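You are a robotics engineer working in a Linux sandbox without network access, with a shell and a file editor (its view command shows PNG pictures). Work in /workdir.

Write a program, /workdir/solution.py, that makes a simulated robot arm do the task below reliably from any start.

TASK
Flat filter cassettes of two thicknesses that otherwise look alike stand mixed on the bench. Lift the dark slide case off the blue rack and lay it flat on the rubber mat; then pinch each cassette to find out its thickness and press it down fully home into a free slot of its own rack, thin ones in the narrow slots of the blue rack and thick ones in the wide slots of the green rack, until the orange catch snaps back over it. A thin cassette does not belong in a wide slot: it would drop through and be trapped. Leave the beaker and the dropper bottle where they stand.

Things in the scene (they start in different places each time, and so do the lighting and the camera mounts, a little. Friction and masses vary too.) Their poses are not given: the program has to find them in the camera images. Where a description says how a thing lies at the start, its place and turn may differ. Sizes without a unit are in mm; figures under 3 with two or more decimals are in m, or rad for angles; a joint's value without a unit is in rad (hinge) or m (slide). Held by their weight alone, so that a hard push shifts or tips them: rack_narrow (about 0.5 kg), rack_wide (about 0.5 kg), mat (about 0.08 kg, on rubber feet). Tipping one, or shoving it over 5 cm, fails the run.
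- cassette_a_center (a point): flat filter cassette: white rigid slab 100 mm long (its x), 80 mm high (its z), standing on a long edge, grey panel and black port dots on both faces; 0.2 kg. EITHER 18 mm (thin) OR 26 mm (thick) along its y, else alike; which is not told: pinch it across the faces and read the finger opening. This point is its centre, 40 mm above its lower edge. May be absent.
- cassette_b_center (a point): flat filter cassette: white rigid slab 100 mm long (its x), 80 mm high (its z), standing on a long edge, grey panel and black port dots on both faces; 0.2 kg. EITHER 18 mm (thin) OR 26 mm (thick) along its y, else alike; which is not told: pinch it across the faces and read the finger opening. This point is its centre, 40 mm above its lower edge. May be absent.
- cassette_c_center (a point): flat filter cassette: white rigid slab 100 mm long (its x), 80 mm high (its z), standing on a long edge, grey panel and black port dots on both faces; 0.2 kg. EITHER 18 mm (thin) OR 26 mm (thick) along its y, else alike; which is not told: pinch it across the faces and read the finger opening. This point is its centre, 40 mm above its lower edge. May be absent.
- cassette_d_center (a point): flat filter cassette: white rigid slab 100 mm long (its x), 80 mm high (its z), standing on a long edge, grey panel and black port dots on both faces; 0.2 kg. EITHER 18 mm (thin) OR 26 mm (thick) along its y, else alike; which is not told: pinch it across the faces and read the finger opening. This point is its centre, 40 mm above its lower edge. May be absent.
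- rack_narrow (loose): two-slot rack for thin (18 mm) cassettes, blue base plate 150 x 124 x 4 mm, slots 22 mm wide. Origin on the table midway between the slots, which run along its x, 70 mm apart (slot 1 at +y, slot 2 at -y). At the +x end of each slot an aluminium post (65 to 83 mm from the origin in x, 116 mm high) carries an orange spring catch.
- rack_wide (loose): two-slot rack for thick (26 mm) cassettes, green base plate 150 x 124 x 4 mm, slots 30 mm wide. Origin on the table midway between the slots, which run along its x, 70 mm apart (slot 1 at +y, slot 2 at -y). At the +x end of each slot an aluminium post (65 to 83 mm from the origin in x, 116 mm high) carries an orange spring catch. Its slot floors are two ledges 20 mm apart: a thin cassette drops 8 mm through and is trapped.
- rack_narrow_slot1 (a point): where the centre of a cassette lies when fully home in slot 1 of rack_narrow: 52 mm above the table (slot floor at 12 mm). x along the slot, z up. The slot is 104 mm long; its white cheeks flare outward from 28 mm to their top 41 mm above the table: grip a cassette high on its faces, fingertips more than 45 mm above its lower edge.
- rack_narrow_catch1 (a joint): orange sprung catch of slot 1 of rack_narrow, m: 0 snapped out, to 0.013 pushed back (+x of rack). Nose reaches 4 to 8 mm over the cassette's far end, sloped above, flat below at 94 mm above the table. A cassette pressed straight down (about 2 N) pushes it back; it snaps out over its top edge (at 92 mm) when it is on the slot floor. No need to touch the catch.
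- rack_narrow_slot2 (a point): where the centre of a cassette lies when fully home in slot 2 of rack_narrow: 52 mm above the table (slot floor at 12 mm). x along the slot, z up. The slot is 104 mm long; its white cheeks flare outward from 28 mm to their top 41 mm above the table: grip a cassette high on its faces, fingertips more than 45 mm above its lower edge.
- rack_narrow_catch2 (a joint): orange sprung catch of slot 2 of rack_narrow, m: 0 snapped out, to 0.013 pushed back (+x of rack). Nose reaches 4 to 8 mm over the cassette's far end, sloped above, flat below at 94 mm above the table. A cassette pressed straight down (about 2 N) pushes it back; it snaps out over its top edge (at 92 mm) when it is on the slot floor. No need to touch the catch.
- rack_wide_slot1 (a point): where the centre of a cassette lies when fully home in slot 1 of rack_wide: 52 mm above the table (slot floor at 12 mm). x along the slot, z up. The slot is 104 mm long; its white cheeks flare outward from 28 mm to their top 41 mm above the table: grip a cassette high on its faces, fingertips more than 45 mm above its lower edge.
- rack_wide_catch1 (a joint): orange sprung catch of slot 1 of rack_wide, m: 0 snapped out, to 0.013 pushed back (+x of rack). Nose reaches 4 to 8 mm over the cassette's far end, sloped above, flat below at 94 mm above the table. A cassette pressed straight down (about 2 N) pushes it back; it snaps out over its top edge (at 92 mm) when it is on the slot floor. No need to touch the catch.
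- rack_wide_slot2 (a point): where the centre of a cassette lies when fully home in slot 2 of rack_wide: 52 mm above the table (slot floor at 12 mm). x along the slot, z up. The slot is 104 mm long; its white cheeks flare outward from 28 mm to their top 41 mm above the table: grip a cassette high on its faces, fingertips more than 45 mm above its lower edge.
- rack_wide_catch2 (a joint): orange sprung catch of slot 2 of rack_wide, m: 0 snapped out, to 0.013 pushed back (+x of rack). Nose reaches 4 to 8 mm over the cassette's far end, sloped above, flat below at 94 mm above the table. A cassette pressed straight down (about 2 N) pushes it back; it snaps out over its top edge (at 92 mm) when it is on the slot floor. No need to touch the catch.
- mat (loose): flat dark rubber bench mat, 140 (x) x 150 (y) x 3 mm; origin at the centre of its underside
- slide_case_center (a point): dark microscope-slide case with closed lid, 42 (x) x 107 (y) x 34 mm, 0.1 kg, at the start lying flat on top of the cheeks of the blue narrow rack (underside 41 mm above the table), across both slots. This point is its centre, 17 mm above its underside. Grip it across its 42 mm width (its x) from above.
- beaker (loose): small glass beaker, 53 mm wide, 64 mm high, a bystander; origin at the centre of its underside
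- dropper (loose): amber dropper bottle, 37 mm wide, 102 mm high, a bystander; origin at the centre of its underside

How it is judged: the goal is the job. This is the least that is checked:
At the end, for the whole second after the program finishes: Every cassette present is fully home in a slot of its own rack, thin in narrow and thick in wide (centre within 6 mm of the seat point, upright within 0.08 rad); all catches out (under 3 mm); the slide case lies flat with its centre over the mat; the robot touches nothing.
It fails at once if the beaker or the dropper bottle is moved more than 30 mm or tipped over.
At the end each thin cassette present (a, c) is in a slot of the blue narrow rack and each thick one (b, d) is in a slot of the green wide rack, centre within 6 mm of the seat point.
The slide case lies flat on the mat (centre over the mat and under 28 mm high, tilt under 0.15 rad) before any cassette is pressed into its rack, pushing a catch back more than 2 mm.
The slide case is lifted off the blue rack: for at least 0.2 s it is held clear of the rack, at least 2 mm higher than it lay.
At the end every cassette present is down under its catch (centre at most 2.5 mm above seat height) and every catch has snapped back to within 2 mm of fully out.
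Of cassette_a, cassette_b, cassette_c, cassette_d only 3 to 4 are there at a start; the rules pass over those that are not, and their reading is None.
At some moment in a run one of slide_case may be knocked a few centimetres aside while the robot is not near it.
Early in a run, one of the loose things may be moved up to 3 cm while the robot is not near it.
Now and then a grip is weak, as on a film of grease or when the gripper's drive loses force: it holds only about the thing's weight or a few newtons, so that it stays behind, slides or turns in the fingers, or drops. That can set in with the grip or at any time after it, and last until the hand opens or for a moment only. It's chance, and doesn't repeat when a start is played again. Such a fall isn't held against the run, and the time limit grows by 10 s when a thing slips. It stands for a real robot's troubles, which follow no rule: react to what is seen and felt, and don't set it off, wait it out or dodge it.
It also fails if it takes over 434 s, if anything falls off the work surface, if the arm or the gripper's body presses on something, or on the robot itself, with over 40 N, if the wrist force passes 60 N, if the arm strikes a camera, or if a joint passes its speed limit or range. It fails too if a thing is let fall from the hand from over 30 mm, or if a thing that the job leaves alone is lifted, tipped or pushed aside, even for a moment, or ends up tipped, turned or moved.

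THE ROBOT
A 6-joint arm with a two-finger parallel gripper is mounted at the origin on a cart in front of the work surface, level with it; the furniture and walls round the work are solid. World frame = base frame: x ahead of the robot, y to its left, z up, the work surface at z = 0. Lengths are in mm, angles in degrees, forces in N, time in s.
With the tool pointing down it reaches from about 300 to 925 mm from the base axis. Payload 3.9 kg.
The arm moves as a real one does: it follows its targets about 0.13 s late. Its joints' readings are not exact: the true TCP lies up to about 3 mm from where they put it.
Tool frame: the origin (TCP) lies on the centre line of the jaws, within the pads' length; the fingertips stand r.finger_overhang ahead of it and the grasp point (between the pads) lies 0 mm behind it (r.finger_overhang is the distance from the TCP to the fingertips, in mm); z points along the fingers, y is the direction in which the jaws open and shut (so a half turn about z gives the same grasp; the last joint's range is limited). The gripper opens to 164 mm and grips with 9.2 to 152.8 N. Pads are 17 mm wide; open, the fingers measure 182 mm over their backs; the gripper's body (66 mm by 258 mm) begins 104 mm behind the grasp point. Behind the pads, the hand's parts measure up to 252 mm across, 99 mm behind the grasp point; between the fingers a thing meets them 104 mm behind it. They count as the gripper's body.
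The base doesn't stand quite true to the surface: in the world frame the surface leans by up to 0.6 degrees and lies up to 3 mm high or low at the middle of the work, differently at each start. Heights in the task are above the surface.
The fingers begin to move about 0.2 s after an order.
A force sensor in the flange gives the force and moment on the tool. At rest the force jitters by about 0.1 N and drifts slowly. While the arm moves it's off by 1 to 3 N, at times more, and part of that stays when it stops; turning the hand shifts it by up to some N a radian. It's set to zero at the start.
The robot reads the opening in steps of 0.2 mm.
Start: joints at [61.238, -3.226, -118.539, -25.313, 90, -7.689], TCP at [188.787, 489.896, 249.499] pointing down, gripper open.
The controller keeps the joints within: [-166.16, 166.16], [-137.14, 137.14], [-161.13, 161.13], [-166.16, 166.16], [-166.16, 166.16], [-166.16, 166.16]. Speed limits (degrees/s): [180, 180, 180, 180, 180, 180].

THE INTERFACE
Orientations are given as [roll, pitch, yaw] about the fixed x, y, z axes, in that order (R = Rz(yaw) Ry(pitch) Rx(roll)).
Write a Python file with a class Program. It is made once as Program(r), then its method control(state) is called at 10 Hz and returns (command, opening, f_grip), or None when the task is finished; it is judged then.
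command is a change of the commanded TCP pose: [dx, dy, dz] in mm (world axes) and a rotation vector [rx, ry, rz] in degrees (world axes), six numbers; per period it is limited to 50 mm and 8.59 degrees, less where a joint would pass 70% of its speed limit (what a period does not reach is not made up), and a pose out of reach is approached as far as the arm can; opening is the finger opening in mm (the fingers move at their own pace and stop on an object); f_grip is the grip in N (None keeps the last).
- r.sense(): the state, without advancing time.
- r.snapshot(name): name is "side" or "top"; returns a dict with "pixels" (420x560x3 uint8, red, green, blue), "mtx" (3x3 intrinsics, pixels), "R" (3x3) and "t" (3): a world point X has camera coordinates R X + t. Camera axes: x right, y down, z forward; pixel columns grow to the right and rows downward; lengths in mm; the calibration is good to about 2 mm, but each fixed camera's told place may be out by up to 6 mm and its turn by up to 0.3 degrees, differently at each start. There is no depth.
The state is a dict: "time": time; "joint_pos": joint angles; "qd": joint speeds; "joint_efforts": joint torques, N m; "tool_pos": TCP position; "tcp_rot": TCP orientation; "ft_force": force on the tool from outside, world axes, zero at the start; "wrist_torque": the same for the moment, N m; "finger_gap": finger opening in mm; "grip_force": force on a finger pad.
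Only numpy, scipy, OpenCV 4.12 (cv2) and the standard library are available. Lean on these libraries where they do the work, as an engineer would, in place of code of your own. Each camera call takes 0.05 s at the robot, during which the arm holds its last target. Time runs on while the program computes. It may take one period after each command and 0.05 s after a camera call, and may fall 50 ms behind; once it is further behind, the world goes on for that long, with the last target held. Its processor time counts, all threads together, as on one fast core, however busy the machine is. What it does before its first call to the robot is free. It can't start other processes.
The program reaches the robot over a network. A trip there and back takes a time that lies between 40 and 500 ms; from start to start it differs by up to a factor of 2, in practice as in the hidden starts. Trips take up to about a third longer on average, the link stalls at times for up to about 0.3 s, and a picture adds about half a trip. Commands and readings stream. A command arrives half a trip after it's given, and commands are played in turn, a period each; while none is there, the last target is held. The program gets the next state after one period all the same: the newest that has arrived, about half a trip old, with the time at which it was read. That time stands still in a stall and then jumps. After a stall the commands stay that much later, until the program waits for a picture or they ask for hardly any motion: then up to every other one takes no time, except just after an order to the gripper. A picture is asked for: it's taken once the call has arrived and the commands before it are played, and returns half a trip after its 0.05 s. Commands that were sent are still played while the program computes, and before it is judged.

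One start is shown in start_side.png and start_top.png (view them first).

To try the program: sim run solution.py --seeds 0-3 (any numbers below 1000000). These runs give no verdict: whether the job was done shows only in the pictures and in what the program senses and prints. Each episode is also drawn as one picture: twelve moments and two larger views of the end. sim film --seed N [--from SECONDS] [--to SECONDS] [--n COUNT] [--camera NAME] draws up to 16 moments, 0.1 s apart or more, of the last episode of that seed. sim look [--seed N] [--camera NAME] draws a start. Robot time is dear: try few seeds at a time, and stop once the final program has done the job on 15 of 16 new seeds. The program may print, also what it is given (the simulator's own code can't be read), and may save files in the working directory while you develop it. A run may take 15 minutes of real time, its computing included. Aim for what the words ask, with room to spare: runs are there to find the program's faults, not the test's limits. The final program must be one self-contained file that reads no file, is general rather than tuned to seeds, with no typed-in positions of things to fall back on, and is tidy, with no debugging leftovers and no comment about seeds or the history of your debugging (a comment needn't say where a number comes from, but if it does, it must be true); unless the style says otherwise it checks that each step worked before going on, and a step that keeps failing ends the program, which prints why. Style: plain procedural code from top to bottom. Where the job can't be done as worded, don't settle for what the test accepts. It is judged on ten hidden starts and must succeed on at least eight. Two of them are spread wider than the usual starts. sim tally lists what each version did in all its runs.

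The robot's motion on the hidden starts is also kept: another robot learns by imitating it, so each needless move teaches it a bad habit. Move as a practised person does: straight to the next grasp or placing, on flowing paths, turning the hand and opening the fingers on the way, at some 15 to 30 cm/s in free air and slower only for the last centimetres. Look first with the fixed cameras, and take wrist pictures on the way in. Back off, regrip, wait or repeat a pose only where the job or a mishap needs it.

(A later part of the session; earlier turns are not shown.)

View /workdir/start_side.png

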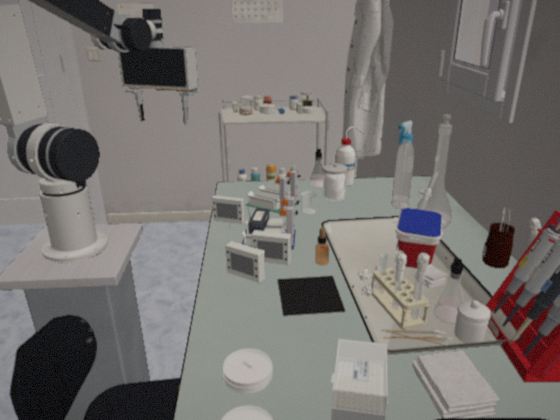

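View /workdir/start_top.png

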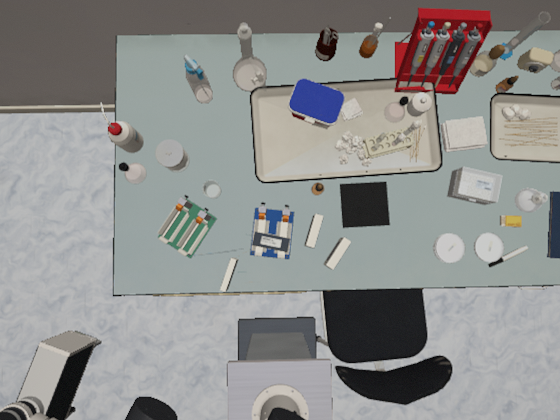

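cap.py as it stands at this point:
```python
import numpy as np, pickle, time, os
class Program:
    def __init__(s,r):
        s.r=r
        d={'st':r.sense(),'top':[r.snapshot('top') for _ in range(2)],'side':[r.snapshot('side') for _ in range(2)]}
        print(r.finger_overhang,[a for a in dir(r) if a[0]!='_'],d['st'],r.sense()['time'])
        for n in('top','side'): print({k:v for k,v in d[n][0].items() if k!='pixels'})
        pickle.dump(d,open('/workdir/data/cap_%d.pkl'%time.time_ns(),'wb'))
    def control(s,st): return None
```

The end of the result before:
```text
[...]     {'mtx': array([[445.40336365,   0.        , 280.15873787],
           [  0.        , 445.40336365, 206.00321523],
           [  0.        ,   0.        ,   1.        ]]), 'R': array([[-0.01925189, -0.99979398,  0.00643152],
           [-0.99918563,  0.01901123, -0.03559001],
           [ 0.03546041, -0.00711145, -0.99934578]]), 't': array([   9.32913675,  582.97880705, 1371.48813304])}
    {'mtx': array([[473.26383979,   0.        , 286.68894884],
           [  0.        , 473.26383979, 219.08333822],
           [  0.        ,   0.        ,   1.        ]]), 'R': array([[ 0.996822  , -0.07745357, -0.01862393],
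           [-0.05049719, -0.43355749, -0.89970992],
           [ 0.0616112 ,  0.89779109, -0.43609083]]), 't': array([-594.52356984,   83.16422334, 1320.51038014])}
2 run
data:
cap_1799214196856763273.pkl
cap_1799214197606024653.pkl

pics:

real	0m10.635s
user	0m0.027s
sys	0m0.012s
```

```bash
cd /workdir; sed -i '/print/d' cap.py; sed -i "s/range(2)/range(1)/g" cap.py; sim run cap.py --seeds 2-19 | tail -3; find . /tmp -name "*.png" | head; cat > mont.py <<'E'
import pickle,glob,cv2,numpy as np
fs=sorted(glob.glob('data/cap*.pkl'))
ims=[pickle.load(open(f,'rb'))['top'][0]['pixels'][110:330,100:460,::-1] for f in fs]
for k in range(2):
    a=ims[k*10:k*10+12]; a+=[a[0]*0]*(12-len(a))
    m=np.vstack([np.hstack(a[i*3:i*3+3]) for i in range(4)])
    cv2.imwrite(f'm{k}.png',cv2.resize(m,None,fx=1.7,fy=1.7,interpolation=cv2.INTER_CUBIC))
E
python3 mont.py
```

View /workdir/m0.png

View /workdir/m1.png

```text
seed 19: ran (2.98 s)
  peaks (forces smoothed over 0.04 s; joint_speed as a share of its limit): {'wrist_N': 0.03, 'joint_speed': 0.0}
18 run
./start_side.png
./z1.png
./z2.png
./start_top.png
find: ‘/tmp/line_io_timeout_responses/own’: Permission denied
find: ‘/tmp/bash_tool_9eac5b39-a170-45fb-ae82-092a6216b31a’: Permission denied
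find: ‘/tmp/rq’: Permission denied
```

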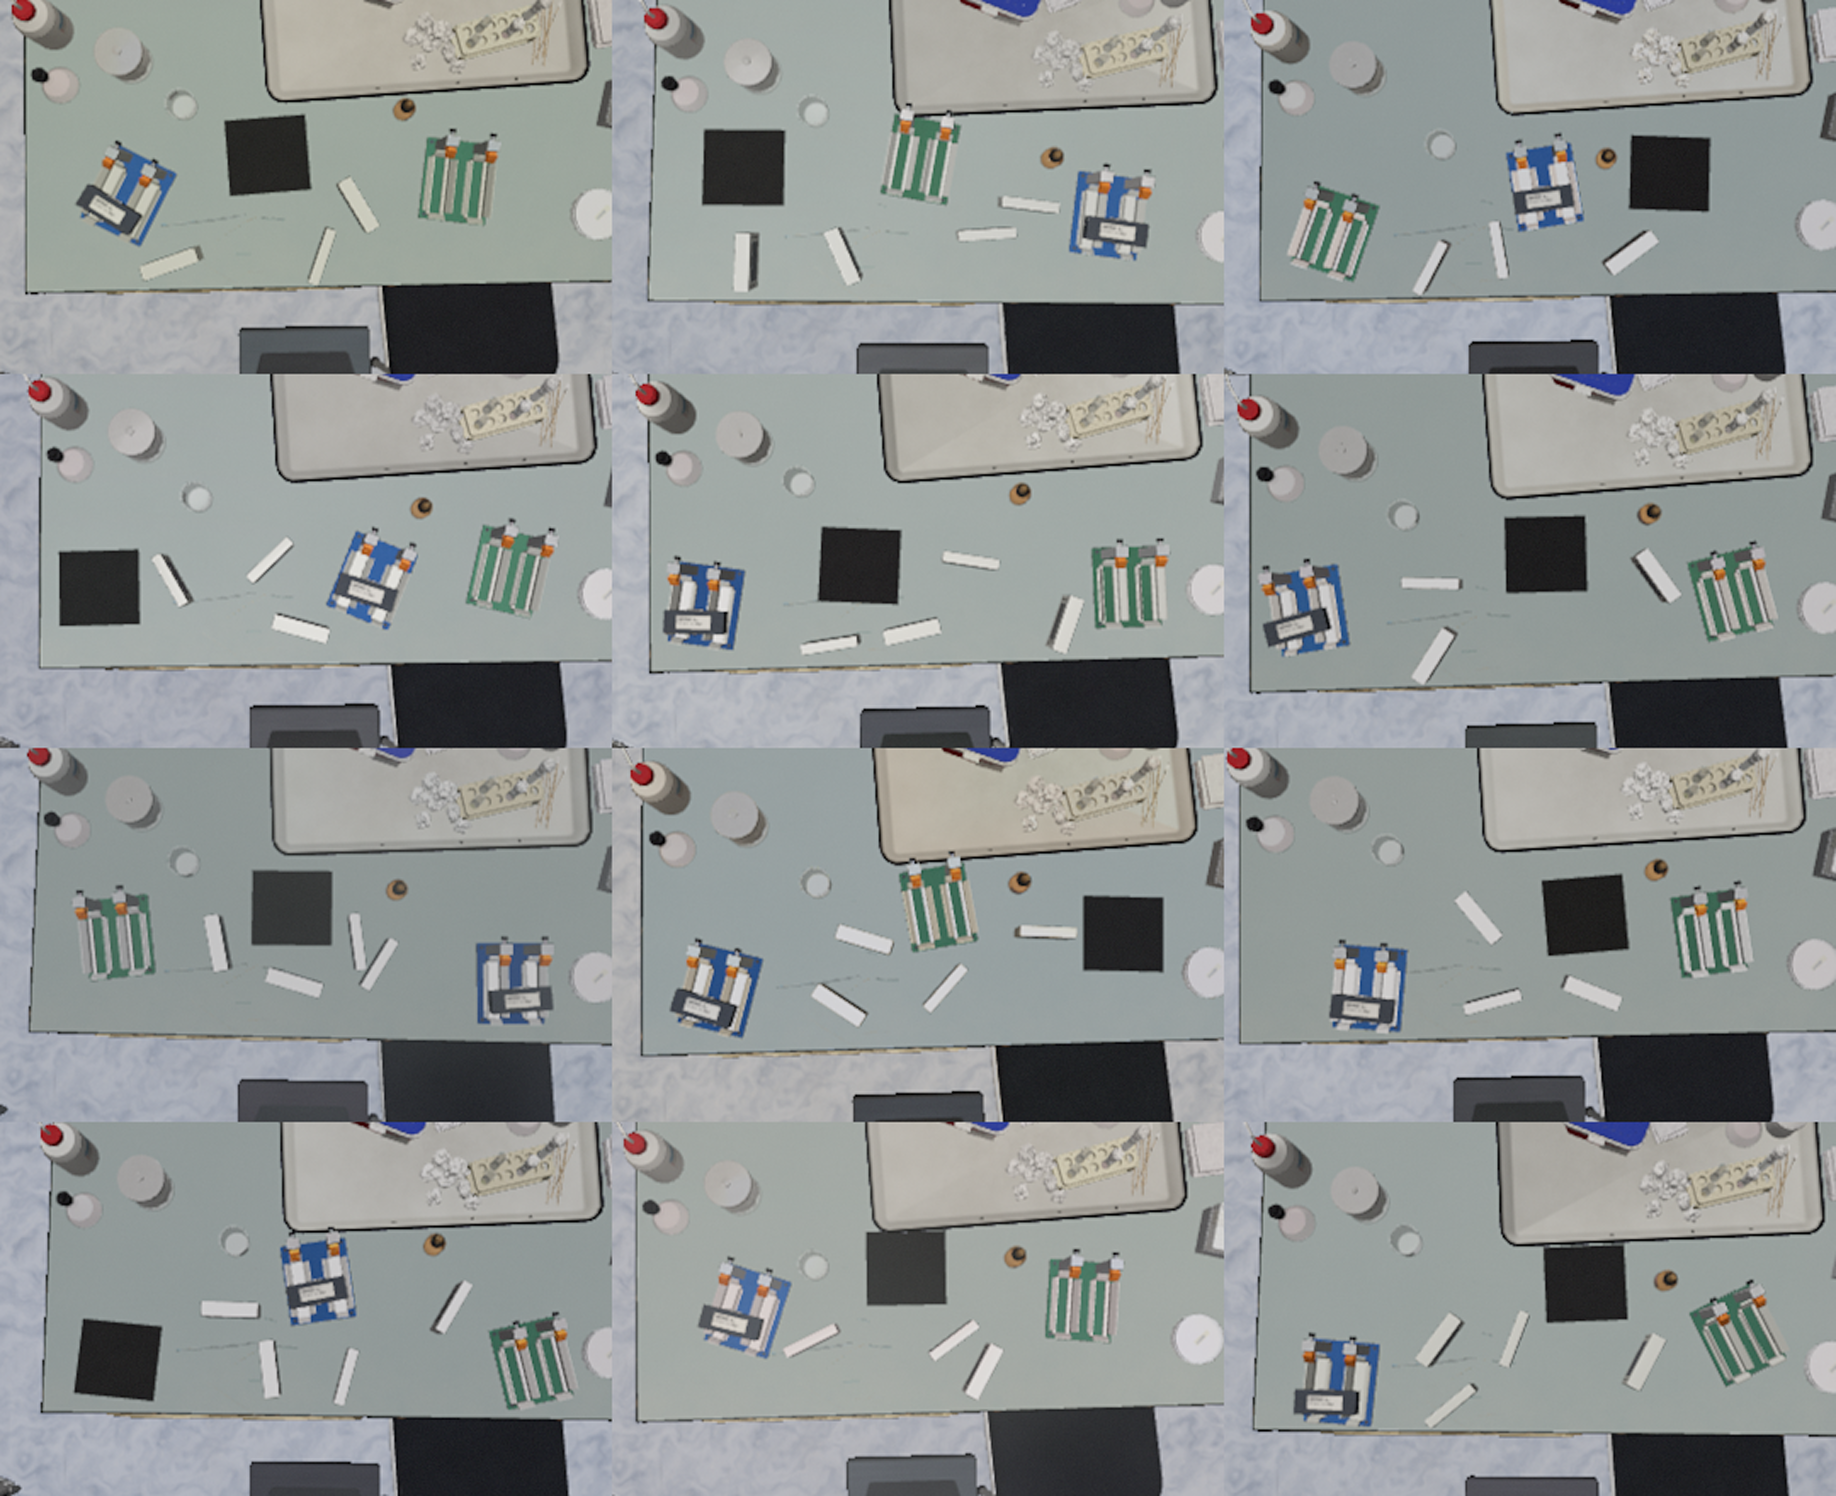

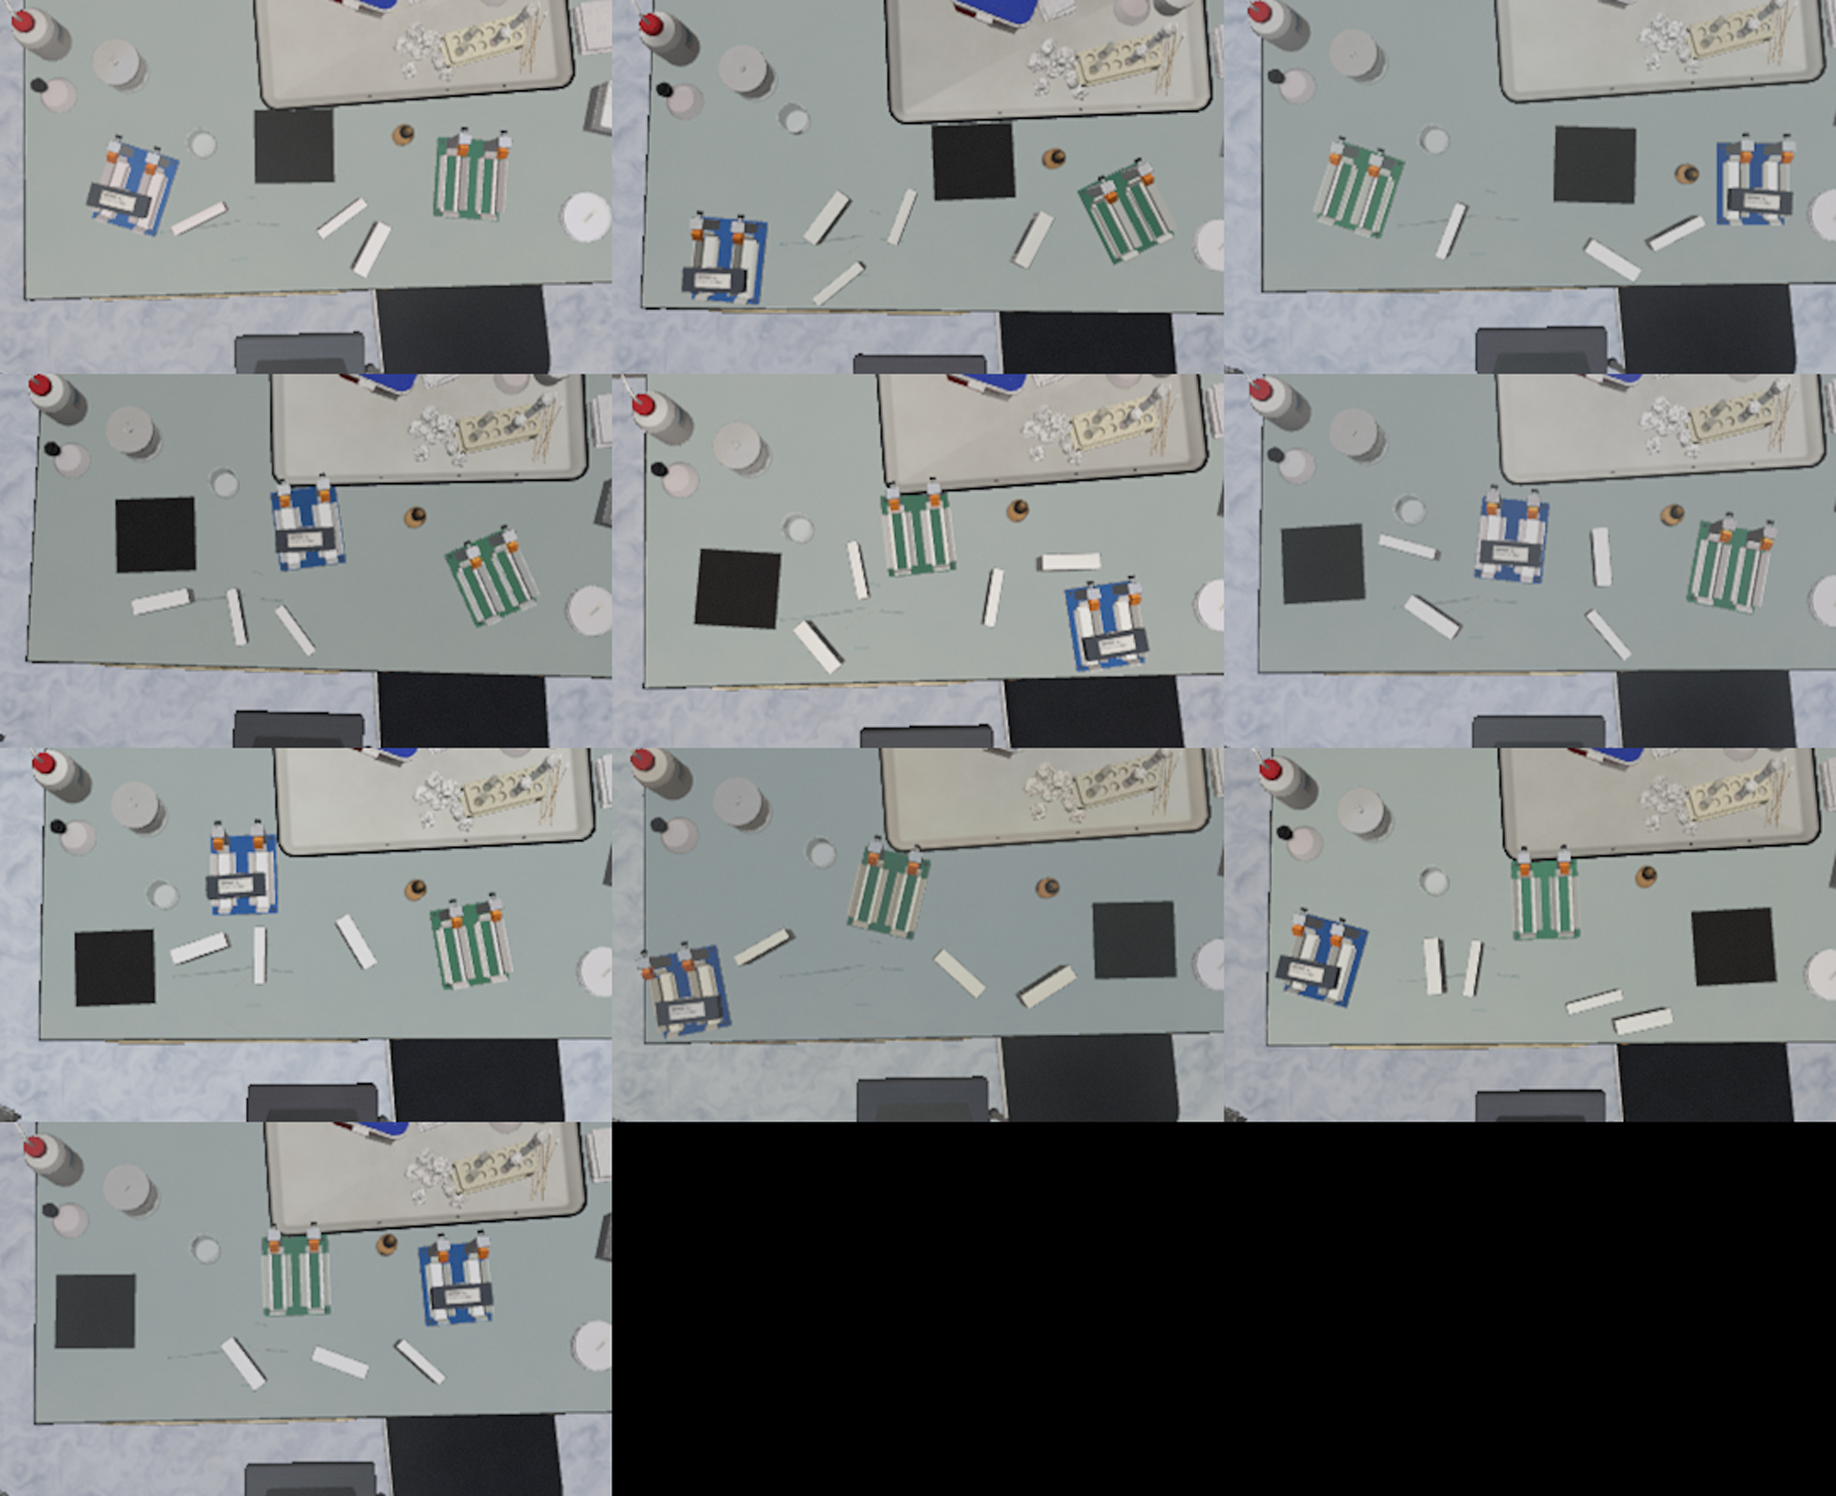

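```bash
cd /workdir; cat > t1.py <<'E'
import numpy as np, pickle, time
from scipy.spatial.transform import Rotation as Ro
class Program:
    def __init__(s,r):
        s.r=r; s.g=s.run(); next(s.g)
    def control(s,st):
        try: return s.g.send(st)
        except StopIteration: return None
    def run(s):
        st=yield
        p=st['tool_pos'].copy(); yaw=st['tcp_rot'][2]; log=[]; pics=[]
        for tgt,ty,op in [((520,330,190),0,60),((520,60,170),-45,60),((520,-300,190),90,26),((450,-100,170),180,0)]:
            tgt=np.array(tgt,float); n=18; p0=p.copy(); y0=yaw
            for i in range(1,n+9):
                u=min(i/n,1); u=u*u*(3-2*u)
                q=p0+(tgt-p0)*u; y=y0+(ty-y0)*u
                st=yield (np.r_[q-p,0,0,y-yaw],op,20); p=q;yaw=y
                log.append((p,yaw,op,st))
            pics.append((st,s.r.snapshot('top'),s.r.snapshot('side')))
        pickle.dump((log,pics),open('/workdir/data/t1.pkl','wb'))
E
sim run t1.py --seeds 1 --film; ls pics; python3 -c "
import pickle,cv2,numpy as np
np.set_printoptions(precision=1,suppress=True,linewidth=200)
log,pics=pickle.load(open('data/t1.pkl','rb'))
for p,y,op,st in log: print(round(st['time'],2),p,round(y,1),st['tool_pos'],st['tcp_rot'],st['ft_force'],round(st['finger_gap'],1),round(st['grip_force'],1),st['joint_pos'])
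m=np.vstack([np.hstack([t['pixels'][100:400,80:480],s['pixels'][20:320,60:460]]) for _,t,s in pics])[:,:,::-1]
cv2.imwrite('m0.png',cv2.resize(m,None,fx=1.7,fy=1.7,interpolation=cv2.INTER_CUBIC))"
```

View /workdir/m0.png

```text
seed 1: ran (15.57 s)
  peaks (forces smoothed over 0.04 s; joint_speed as a share of its limit): {'wrist_N': 2.77, 'joint_speed': 0.65}
seed 1 drawn, picture: /workdir/pics/film_21_1.png
1 run
film_21_1.png
0.0 [191.5 488.1 248.5] 68.3 [188.6 489.5 249. ] [-180.     0.1   68.9] [0. 0. 0.] 164.1 0.0 [  61.2   -3.2 -118.6  -25.3   90.    -7.7]
0.05 [200.  484.1 247. ] 66.6 [188.6 489.6 249. ] [-180.     0.1   68.9] [-0.   0.   0.2] 164.1 0.0 [  61.2   -3.2 -118.6  -25.3   90.    -7.7]
0.17 [213.1 477.7 244.6] 63.8 [188.6 489.5 249. ] [-180.     0.1   68.9] [ 0.  -0.1 -0.2] 164.1 0.0 [  61.2   -3.2 -118.6  -25.3   90.    -7.7]
0.28 [230.4 469.4 241.6] 60.2 [189.4 489.2 249. ] [-180.     0.1   68.8] [-0.3  0.4 -0.5] 164.1 0.0 [  61.1   -3.2 -118.6  -25.3   90.    -7.6]
0.38 [251.1 459.5 237.9] 55.9 [193.4 487.7 248.8] [-180.    0.   68.] [-1.6  0.6 -0.4] 162.3 0.0 [  60.7   -3.2 -118.7  -25.4   90.    -7.3]
0.47 [274.5 448.2 233.7] 51.1 [201.1 484.1 247.6] [180.   -0.   66.4] [-1.1  1.   0.6] 151.5 0.0 [  59.7   -3.2 -118.9  -25.7   90.    -6.6]
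0.56 [300.  435.9 229.2] 45.8 [211.4 479.2 246.1] [180.   -0.1  64.2] [-1.3  1.2  1.2] 138.2 0.0 [  58.5   -3.2 -119.2  -26.    90.    -5.7]
0.68 [326.8 423.  224.4] 40.2 [229.7 470.6 242.9] [180.   -0.1  60.4] [-2.3  0.5 -0.4] 120.9 0.0 [  56.3   -3.  -119.6  -26.6   90.    -4.2]
0.72 [354.3 409.8 219.5] 34.5 [238.6 466.2 241.2] [180.   -0.1  58.6] [ 1.4 -1.4 -1.8] 113.5 0.0 [  55.2   -2.9 -119.7  -26.9   90.    -3.4]
0.85 [381.8 396.5 214.6] 28.7 [260.2 455.9 237.5] [180.   -0.1  54.1] [-3.2 -0.1  0.2] 94.8 0.0 [  52.6   -2.4 -120.   -27.6   90.    -1.5]
0.94 [408.6 383.6 209.8] 23.2 [280.8 446.2 233.9] [180.   -0.1  49.8] [-2.9  0.8  0.1] 81.2 0.0 [  50.2   -1.9 -120.1  -28.3   90.     0.3]
1.07 [434.1 371.4 205.3] 17.9 [312.2 430.5 227.5] [180.    0.   43.2] [-3.5 -0.8 -0.1] 63.8 0.0 [  46.5   -0.7 -120.1  -29.4   90.     3.2]
1.1 [457.5 360.1 201.1] 13.0 [320.8 426.  225.5] [180.    0.1  41.4] [-3.8 -0.7 -0.6] 61.8 0.0 [  45.5   -0.3 -120.1  -29.7   90.     4.1]
1.26 [478.2 350.1 197.4] 8.7 [363.8 405.2 217.7] [180.    0.1  32.4] [-3.3 -0.  -0.2] 60.1 0.0 [  40.7    1.8 -119.3  -31.1   90.     8.3]
1.38 [495.5 341.8 194.4] 5.1 [395.3 390.  212.1] [180.    0.1  25.8] [-3.3 -0.3  0.4] 60.1 0.0 [  37.4    3.7 -118.4  -32.    90.    11.5]
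1.45 [508.6 335.5 192. ] 2.4 [414.8 380.5 208.6] [180.    0.1  21.8] [-3.  -0.1 -0.6] 60.1 0.0 [  35.4    5.  -117.6  -32.5   90.    13.6]
1.52 [517.  331.4 190.5] 0.6 [433.5 371.5 205.3] [180.    0.1  17.9] [-4.2 -0.5  0.2] 60.1 0.0 [  33.5    6.3 -116.8  -33.    90.    15.7]
1.68 [520. 330. 190.] 0.0 [467.2 355.  199.2] [180.    0.1  10.8] [-5.6 -0.3 -0. ] 59.9 0.0 [  30.4    8.8 -115.   -33.7   90.    19.5]
1.76 [520. 330. 190.] 0.0 [483.1 347.3 196.4] [180.    0.1   7.5] [-5.6 -1.  -0.2] 59.9 0.0 [  28.9   10.1 -114.   -33.9   90.    21.4]
1.88 [520. 330. 190.] 0.0 [500.9 338.5 193.1] [180.    0.1   3.8] [-4.7 -0.2  0.5] 59.9 0.0 [  27.4   11.5 -112.7  -34.2   90.    23.6]
1.97 [520. 330. 190.] 0.0 [511.  333.9 191.5] [180.    0.1   1.8] [-5.1  0.4  0.1] 59.9 0.0 [  26.6   12.3 -112.   -34.3   90.    24.8]
2.08 [520. 330. 190.] 0.0 [517.5 331.1 190.6] [180.    0.    0.5] [-5.3 -0.6 -0.6] 59.9 0.0 [  26.    12.9 -111.5  -34.3   90.    25.6]
2.15 [520. 330. 190.] 0.0 [519.1 330.4 190.4] [180.    0.    0.2] [-6.3  0.1 -0.4] 59.9 0.0 [  25.9   13.  -111.3  -34.3   90.    25.8]
2.26 [520. 330. 190.] 0.0 [519.8 330.4 190.5] [180.   0.   0.] [-6.5  0.3 -0. ] 59.9 0.0 [  25.9   13.1 -111.3  -34.4   90.    25.9]
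2.33 [520. 330. 190.] 0.0 [519.9 330.4 190.5] [180.   0.   0.] [-6.7  0.1 -0.1] 59.9 0.0 [  25.9   13.1 -111.3  -34.4   90.    25.9]
2.48 [520. 330. 190.] 0.0 [520.  330.5 190.5] [180.   0.   0.] [-6.5  0.  -0.3] 59.9 0.0 [  25.9   13.1 -111.2  -34.4   90.    25.9]
3.58 [520.  327.6 189.8] -0.4 [520.2 330.3 190.5] [180.  -0.  -0.] [-7.   0.3 -0.6] 59.9 0.0 [  25.9   13.1 -111.2  -34.4   90.    25.9]
3.67 [520.  320.7 189.3] -1.5 [520.2 330.4 190.5] [180.  -0.   0.] [-6.8  0.2 -0.2] 59.9 0.0 [  25.9   13.1 -111.2  -34.4   90.    25.9]
3.79 [520.  310.  188.5] -3.3 [520.2 330.3 190.5] [180.  -0.  -0.] [-6.8  0.6 -0.5] 59.9 0.0 [  25.9   13.1 -111.2  -34.4   90.    25.9]
3.89 [520.  295.9 187.5] -5.7 [520.7 329.8 190.6] [-180.    -0.    -0.1] [-6.3  1.   0.2] 59.9 0.0 [  25.8   13.1 -111.2  -34.4   90.    25.9]
3.99 [520.  279.1 186.2] -8.5 [520.9 326.4 190.3] [-180.    -0.    -0.7] [-7.   0.6 -0.1] 59.9 0.0 [  25.5   12.9 -111.5  -34.5   90.    26.2]
4.08 [520.  260.  184.8] -11.7 [520.6 320.2 189.7] [-180.    -0.    -1.7] [-6.2  1.4 -0.3] 59.9 0.0 [  25.    12.6 -112.1  -34.7   90.    26.7]
4.19 [520.  239.3 183.3] -15.1 [520.5 308.8 188.8] [-180.    -0.    -3.6] [-6.7  0.5 -0.1] 59.9 0.0 [  24.    11.9 -113.1  -35.1   90.    27.6]
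4.27 [520.  217.4 181.7] -18.8 [520.5 299.1 188.2] [180.   -0.   -5.2] [-6.3  1.3  0.2] 59.9 0.0 [  23.2   11.4 -114.   -35.4   90.    28.4]
4.38 [520. 195. 180.] -22.5 [520.5 280.7 186.8] [-180.    -0.    -8.3] [-6.7  2.   0.4] 59.9 0.0 [  21.5   10.4 -115.5  -35.9   90.    29.8]
4.48 [520.  172.6 178.3] -26.2 [520.4 265.3 185.7] [-180.     0.   -10.8] [-6.9  2.   0.2] 59.9 0.0 [  20.1    9.6 -116.7  -36.3   90.    30.9]
4.59 [520.  150.7 176.7] -29.9 [520.6 247.7 184.5] [-180.    -0.   -13.8] [-7.3  1.7  0.5] 59.9 0.0 [  18.4    8.8 -118.   -36.8   90.    32.2]
4.69 [520.  130.  175.2] -33.3 [520.5 227.4 183. ] [-180.    -0.   -17.2] [-6.7  1.  -0.5] 59.9 0.0 [  16.5    7.9 -119.4  -37.3   90.    33.6]
4.78 [520.  110.9 173.8] -36.5 [520.5 209.2 181.5] [180.    0.  -20.2] [-7.3  1.7  0.4] 59.9 0.0 [  14.7    7.1 -120.6  -37.7   90.    34.9]
4.89 [520.   94.1 172.5] -39.3 [520.6 183.3 179.7] [-180.    -0.   -24.5] [-7.8  1.9 -0.3] 59.9 0.0 [  12.1    6.2 -122.1  -38.2   90.    36.6]
4.97 [520.   80.  171.5] -41.7 [520.5 164.9 178.3] [-180.    -0.   -27.6] [-8.3  1.7  0.6] 59.9 0.0 [  10.2    5.6 -123.1  -38.6   90.    37.7]
5.08 [520.   69.3 170.7] -43.5 [520.5 143.6 176.7] [-180.    -0.   -31.1] [-8.8  2.4 -0.1] 59.9 0.0 [   7.9    4.9 -124.1  -39.    90.    39.1]
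5.17 [520.   62.4 170.2] -44.6 [520.5 123.5 175.3] [-180.    -0.   -34.5] [-8.6  1.7 -0. ] 59.9 0.0 [   5.8    4.4 -124.9  -39.4   90.    40.3]
5.29 [520.  60. 170.] -45.0 [520.4 102.6 173.7] [-180.   -0.  -38.] [-9.   1.9 -0. ] 59.9 0.0 [   3.5    4.  -125.7  -39.8   90.    41.5]
5.39 [520.  60. 170.] -45.0 [520.3  87.3 172.5] [-180.    -0.   -40.5] [-8.9  2.4 -0.6] 59.9 0.0 [   1.9    3.8 -126.3  -40.    90.    42.4]
5.47 [520.  60. 170.] -45.0 [520.2  76.9 171.7] [180.   -0.  -42.2] [-8.7  2.7 -0.4] 59.9 0.0 [   0.7    3.7 -126.6  -40.2   90.    43. ]
5.58 [520.  60. 170.] -45.0 [520.3  67.2 171.1] [-180.    -0.   -43.8] [-8.8  2.6  0. ] 59.9 0.0 [  -0.3    3.6 -126.8  -40.4   90.    43.5]
5.69 [520.  60. 170.] -45.0 [520.2  62.2 170.6] [180.   -0.  -44.7] [-8.7  2.9 -0.1] 59.9 0.0 [  -0.9    3.5 -126.9  -40.5   90.    43.8]
5.78 [520.  60. 170.] -45.0 [520.2  60.9 170.5] [-180.     0.   -44.9] [-8.8  3.6  0.2] 59.9 0.0 [  -1.     3.5 -127.   -40.5   90.    43.9]
5.88 [520.  60. 170.] -45.0 [520.2  60.5 170.5] [-180.   -0.  -45.] [-8.8  3.3  0.1] 59.9 0.0 [  -1.1    3.5 -127.   -40.5   90.    43.9]
5.98 [520.  60. 170.] -45.0 [520.2  60.4 170.5] [180.  -0. -45.] [-9.   3.6  0.2] 59.9 0.0 [  -1.1    3.5 -127.   -40.5   90.    43.9]
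6.08 [520.  60. 170.] -45.0 [520.2  60.4 170.5] [-180.   -0.  -45.] [-8.8  3.7  0.3] 59.9 0.0 [  -1.1    3.5 -127.   -40.5   90.    43.9]
7.13 [520.   56.8 170.2] -43.8 [520.2  60.3 170.5] [180.  -0. -45.] [-8.9  3.8  0.3] 59.9 0.0 [  -1.1    3.5 -127.   -40.5   90.    43.9]
7.25 [520.   47.7 170.7] -40.4 [520.2  60.3 170.5] [180.  -0. -45.] [-9.1  3.8  0.2] 59.9 0.0 [  -1.1    3.5 -127.   -40.5   90.    43.9]
7.33 [520.   33.3 171.5] -35.0 [520.2  60.4 170.5] [-180.   -0.  -45.] [-8.9  3.9 -0. ] 59.9 0.0 [  -1.1    3.5 -127.   -40.5   90.    43.9]
7.45 [520.   14.6 172.5] -28.0 [520.3  60.1 170.5] [-180.   -0.  -45.] [-8.7  4.4  0.2] 59.9 0.0 [  -1.1    3.5 -127.   -40.5   90.    43.9]
7.54 [520.   -7.9 173.8] -19.5 [520.3  58.3 170.7] [-180.    -0.   -44.2] [-9.1  5.  -0.1] 59.9 0.0 [  -1.3    3.5 -127.   -40.5   90.    42.9]
7.64 [520.  -33.3 175.2] -10.0 [520.6  52.1 171.2] [-179.9   -0.   -41.8] [-8.7  4.4  0.4] 54.9 0.0 [  -2.     3.3 -127.1  -40.5   90.    39.8]
7.74 [520.  -61.  176.7] 0.4 [520.7  40.7 171.9] [-179.9   -0.1  -37.6] [-8.6  3.5  1.3] 41.4 0.0 [  -3.3    3.2 -127.1  -40.4   90.    34.3]
7.83 [520.  -90.1 178.3] 11.3 [520.8  27.6 172.6] [-180.    -0.1  -32.6] [-9.   4.9  1. ] 30.2 0.0 [  -4.7    3.  -127.2  -40.2   90.    27.9]
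7.92 [ 520. -120.  180.] 22.5 [520.7   8.1 173.6] [-180.    -0.1  -25.3] [-8.1  2.3  0.9] 26.5 0.0 [  -6.9    2.8 -127.2  -40.    90.    18.5]
8.01 [ 520.  -149.9  181.7] 33.7 [520.  -10.8 173.8] [-180.     0.   -18.5] [-8.4  2.9  0.2] 26.0 0.0 [  -9.     2.7 -127.2  -39.8   90.     9.6]
8.15 [ 520.  -179.   183.3] 44.6 [520.  -47.4 176.2] [-180.    -0.    -6.5] [-6.4  0.5  0.3] 26.0 0.0 [ -13.     2.7 -126.7  -39.4   90.    -6.5]
8.25 [ 520.  -206.7  184.8] 55.0 [520.2 -75.7 178.1] [180.   -0.1   2.1] [-7.1  0.7 -0.1] 26.0 0.0 [ -16.     2.9 -126.   -39.    90.   -18. ]
8.33 [ 520.  -232.1  186.2] 64.5 [ 520.2 -100.   179.5] [180.   -0.    9.2] [-5.8 -0.3  0. ] 26.0 0.0 [ -18.5    3.3 -125.3  -38.7   90.   -27.7]
8.38 [ 520.  -254.6  187.5] 73.0 [ 520.3 -112.4  180.2] [180.   -0.1  12.8] [-4.9 -0.   1.3] 26.0 0.0 [ -19.8    3.6 -124.9  -38.6   90.   -32.6]
8.53 [ 520.  -273.3  188.5] 80.0 [ 520.3 -159.1  182.9] [180.   -0.   26.4] [-4.7 -0.7 -0.1] 26.0 0.0 [ -24.4    4.8 -123.   -37.9   90.   -50.8]
8.62 [ 520.  -287.7  189.3] 85.4 [ 520.3 -185.3  184.3] [180.   -0.   34.3] [-2.5 -0.2  0.2] 26.0 0.0 [ -26.9    5.8 -121.7  -37.5   90.   -61.2]
8.72 [ 520.  -296.8  189.8] 88.8 [ 520.2 -212.2  185.8] [180.   -0.   42.9] [-1.8 -1.1 -0.6] 26.0 0.0 [ -29.4    6.8 -120.1  -37.    90.   -72.2]
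8.83 [ 520. -300.  190.] 90.0 [ 520.1 -238.6  187.3] [180.   -0.   52.1] [-0.9 -1.4  0.1] 26.0 0.0 [ -31.7    8.  -118.4  -36.5   90.   -83.7]
8.95 [ 520. -300.  190.] 90.0 [ 520.  -262.7  188.6] [180.   -0.   60.9] [-1.  -0.6 -0.5] 26.0 0.0 [ -33.7    9.2 -116.7  -35.9   90.   -94.6]
9.02 [ 520. -300.  190.] 90.0 [ 519.9 -274.1  189.2] [180.   -0.   65.1] [-0.5 -1.6 -0.7] 26.0 0.0 [ -34.7    9.7 -115.9  -35.7   90.   -99.8]
9.14 [ 520. -300.  190.] 90.0 [ 519.8 -289.8  190. ] [180.  -0.  71.] [ 0.4 -0.3  0.5] 26.0 0.0 [ -35.9   10.6 -114.7  -35.3   90.  -106.9]
9.23 [ 520. -300.  190.] 90.0 [ 519.7 -296.1  190.3] [180.    0.   73.3] [0.8 0.1 0.1] 26.0 0.0 [ -36.4   10.9 -114.2  -35.1   90.  -109.7]
9.33 [ 520. -300.  190.] 90.0 [ 519.7 -298.6  190.5] [180.   -0.   74.3] [0.5 0.9 0.1] 26.0 0.0 [ -36.6   11.1 -113.9  -35.    90.  -110.9]
9.43 [ 520. -300.  190.] 90.0 [ 519.9 -299.2  190.5] [180.   -0.   74.6] [ 0.6  1.  -0.2] 26.0 0.0 [ -36.6   11.1 -113.8  -35.    90.  -111.2]
9.54 [ 520. -300.  190.] 90.0 [ 520.1 -299.4  190.5] [180.   -0.   74.7] [ 0.7  1.1 -0.2] 26.0 0.0 [ -36.7   11.2 -113.8  -35.    90.  -111.3]
9.65 [ 520. -300.  190.] 90.0 [ 520.2 -299.4  190.5] [180.   -0.   74.7] [0.7 0.9 0. ] 26.0 0.0 [ -36.7   11.2 -113.8  -35.    90.  -111.3]
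10.68 [ 519.4 -298.2  189.8] 90.8 [ 520.2 -299.7  190.5] [180.   -0.   74.7] [ 0.4  1.  -0.1] 26.0 0.0 [ -36.7   11.2 -113.8  -34.9   90.  -111.3]
10.77 [ 517.6 -293.1  189.3] 93.1 [ 520.2 -299.7  190.5] [180.   -0.   74.7] [ 0.6  0.7 -0.1] 26.0 0.0 [ -36.7   11.2 -113.8  -34.9   90.  -111.3]
10.86 [ 514.8 -285.2  188.5] 96.7 [ 520.2 -299.7  190.5] [-180.    -0.    74.7] [0.6 1.  0. ] 26.0 0.0 [ -36.7   11.2 -113.8  -34.9   90.  -111.3]
10.95 [ 511.2 -274.8  187.5] 101.4 [ 520.2 -299.7  190.5] [180.    0.   74.7] [0.6 1.1 0.1] 26.0 0.0 [ -36.7   11.2 -113.8  -34.9   90.  -111.4]
11.07 [ 506.8 -262.3  186.2] 107.0 [ 519.6 -298.8  190.3] [-180.    -0.    75.4] [ 0.7 -0.   0.4] 26.0 0.0 [ -36.6   11.1 -113.9  -35.    90.  -112.1]
11.18 [ 501.9 -248.1  184.8] 113.3 [ 517.9 -294.6  189.7] [-180.    -0.    77.3] [ 0.9 -0.2  0.6] 17.8 0.0 [ -36.4   10.7 -114.5  -35.2   90.  -113.7]
11.27 [ 496.5 -232.8  183.3] 120.2 [ 515.8 -288.1  189.1] [-180.    -0.    80.2] [ 1.6 -0.  -0.2] 5.2 0.0 [ -36.    10.2 -115.3  -35.4   90.  -116.2]
11.34 [ 490.8 -216.6  181.7] 127.5 [ 513.4 -281.4  188.4] [-180.    -0.    83.2] [1.3 1.3 0.1] 1.1 0.0 [ -35.6    9.6 -116.2  -35.7   90.  -118.8]
11.4 [ 485. -200.  180.] 135.0 [ 511.3 -275.1  187.8] [-180.   -0.   86.] [ 1.8  0.3 -0.5] 0.4 0.0 [ -35.2    9.  -117.   -36.    90.  -121.3]
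11.56 [ 479.2 -183.4  178.3] 142.5 [ 504.3 -255.   185.9] [-180.    -0.    95.1] [1.7 1.2 0.1] 0.4 0.0 [ -34.     7.3 -119.5  -36.7   90.  -129. ]
11.68 [ 473.5 -167.2  176.7] 149.8 [ 498.4 -237.7  184.2] [-180.    -0.   102.8] [ 2.   1.7 -0.6] 0.4 0.0 [ -32.8    5.8 -121.6  -37.3   90.  -135.6]
11.78 [ 468.1 -151.9  175.2] 156.7 [ 492.9 -221.8  182.7] [-180.   -0.  110.] [ 2.3  2.8 -0.1] 0.4 0.0 [ -31.7    4.4 -123.4  -37.8   90.  -141.6]
11.87 [ 463.2 -137.7  173.8] 163.0 [ 487.6 -206.8  181.2] [-180.    -0.   116.7] [1.8 3.9 0.4] 0.4 0.0 [ -30.6    3.2 -125.1  -38.2   90.  -147.3]
11.97 [ 458.8 -125.2  172.5] 168.6 [ 481.4 -188.9  179.4] [-180.    -0.   124.7] [2.6 3.3 0.5] 0.4 0.0 [ -29.2    1.7 -127.   -38.7   90.  -154. ]
12.07 [ 455.2 -114.8  171.5] 173.3 [ 476.5 -173.5  177.9] [-179.9   -0.   131.4] [ 2.4  4.4 -0.5] 0.4 0.0 [ -27.9    0.5 -128.6  -39.    90.  -159.3]
12.15 [ 452.4 -106.9  170.7] 176.9 [ 473.4 -157.7  176.7] [-179.8    0.   136.9] [ 1.   3.3 -0.6] 0.4 0.0 [ -26.4   -0.4 -129.8  -39.3   89.8 -163.3]
12.22 [ 450.6 -101.8  170.2] 179.2 [ 473.1 -141.4  175.7] [-179.4    0.1  140.5] [1.9 4.1 0.7] 0.4 0.0 [ -24.5   -1.  -130.5  -39.5   89.4 -164.9]
12.34 [ 450. -100.  170.] 180.0 [ 475. -103.  174.] [-178.4    0.3  146.3] [ 3.1  6.8 -0.6] 0.4 0.0 [ -19.6   -1.8 -131.7  -39.8   88.4 -165.9]
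12.45 [ 450. -100.  170.] 180.0 [475.7 -71.7 172.8] [-177.6    0.5  150.5] [ 2.5  8.9 -0. ] 0.4 0.0 [ -15.4   -2.3 -132.4  -40.1   87.5 -165.9]
12.53 [ 450. -100.  170.] 180.0 [475.5 -53.5 172. ] [-177.1    0.7  152.9] [1.6 8.8 0.3] 0.4 0.0 [ -13.    -2.5 -132.8  -40.2   87.  -165.9]
12.62 [ 450. -100.  170.] 180.0 [474.8 -34.7 171.2] [-176.6    0.8  155.4] [ 1.7  9.4 -0.3] 0.4 0.0 [ -10.5   -2.6 -133.1  -40.4   86.5 -165.9]
12.77 [ 450. -100.  170.] 180.0 [474.  -20.6 170.6] [-176.2    0.9  157.4] [ 0.7  9.  -0. ] 0.4 0.0 [  -8.6   -2.8 -133.4  -40.6   86.1 -165.9]
12.88 [ 450. -100.  170.] 180.0 [473.7 -17.7 170.5] [-176.1    0.9  157.8] [ 1.7  8.5 -0.5] 0.4 0.0 [  -8.1   -2.8 -133.5  -40.6   86.  -165.9]
12.97 [ 450. -100.  170.] 180.0 [473.7 -17.2 170.5] [-176.1    0.9  157.9] [ 1.9  7.8 -0.5] 0.4 0.0 [  -8.1   -2.8 -133.5  -40.6   85.9 -165.9]
13.07 [ 450. -100.  170.] 180.0 [473.6 -17.  170.5] [-176.1    0.9  157.9] [ 1.7  7.6 -0.2] 0.4 0.0 [  -8.    -2.8 -133.5  -40.6   85.9 -165.9]
13.15 [ 450. -100.  170.] 180.0 [473.6 -16.9 170.5] [-176.1    0.9  157.9] [ 1.4  7.6 -0.3] 0.4 0.0 [  -8.    -2.8 -133.5  -40.6   85.9 -165.9]
```

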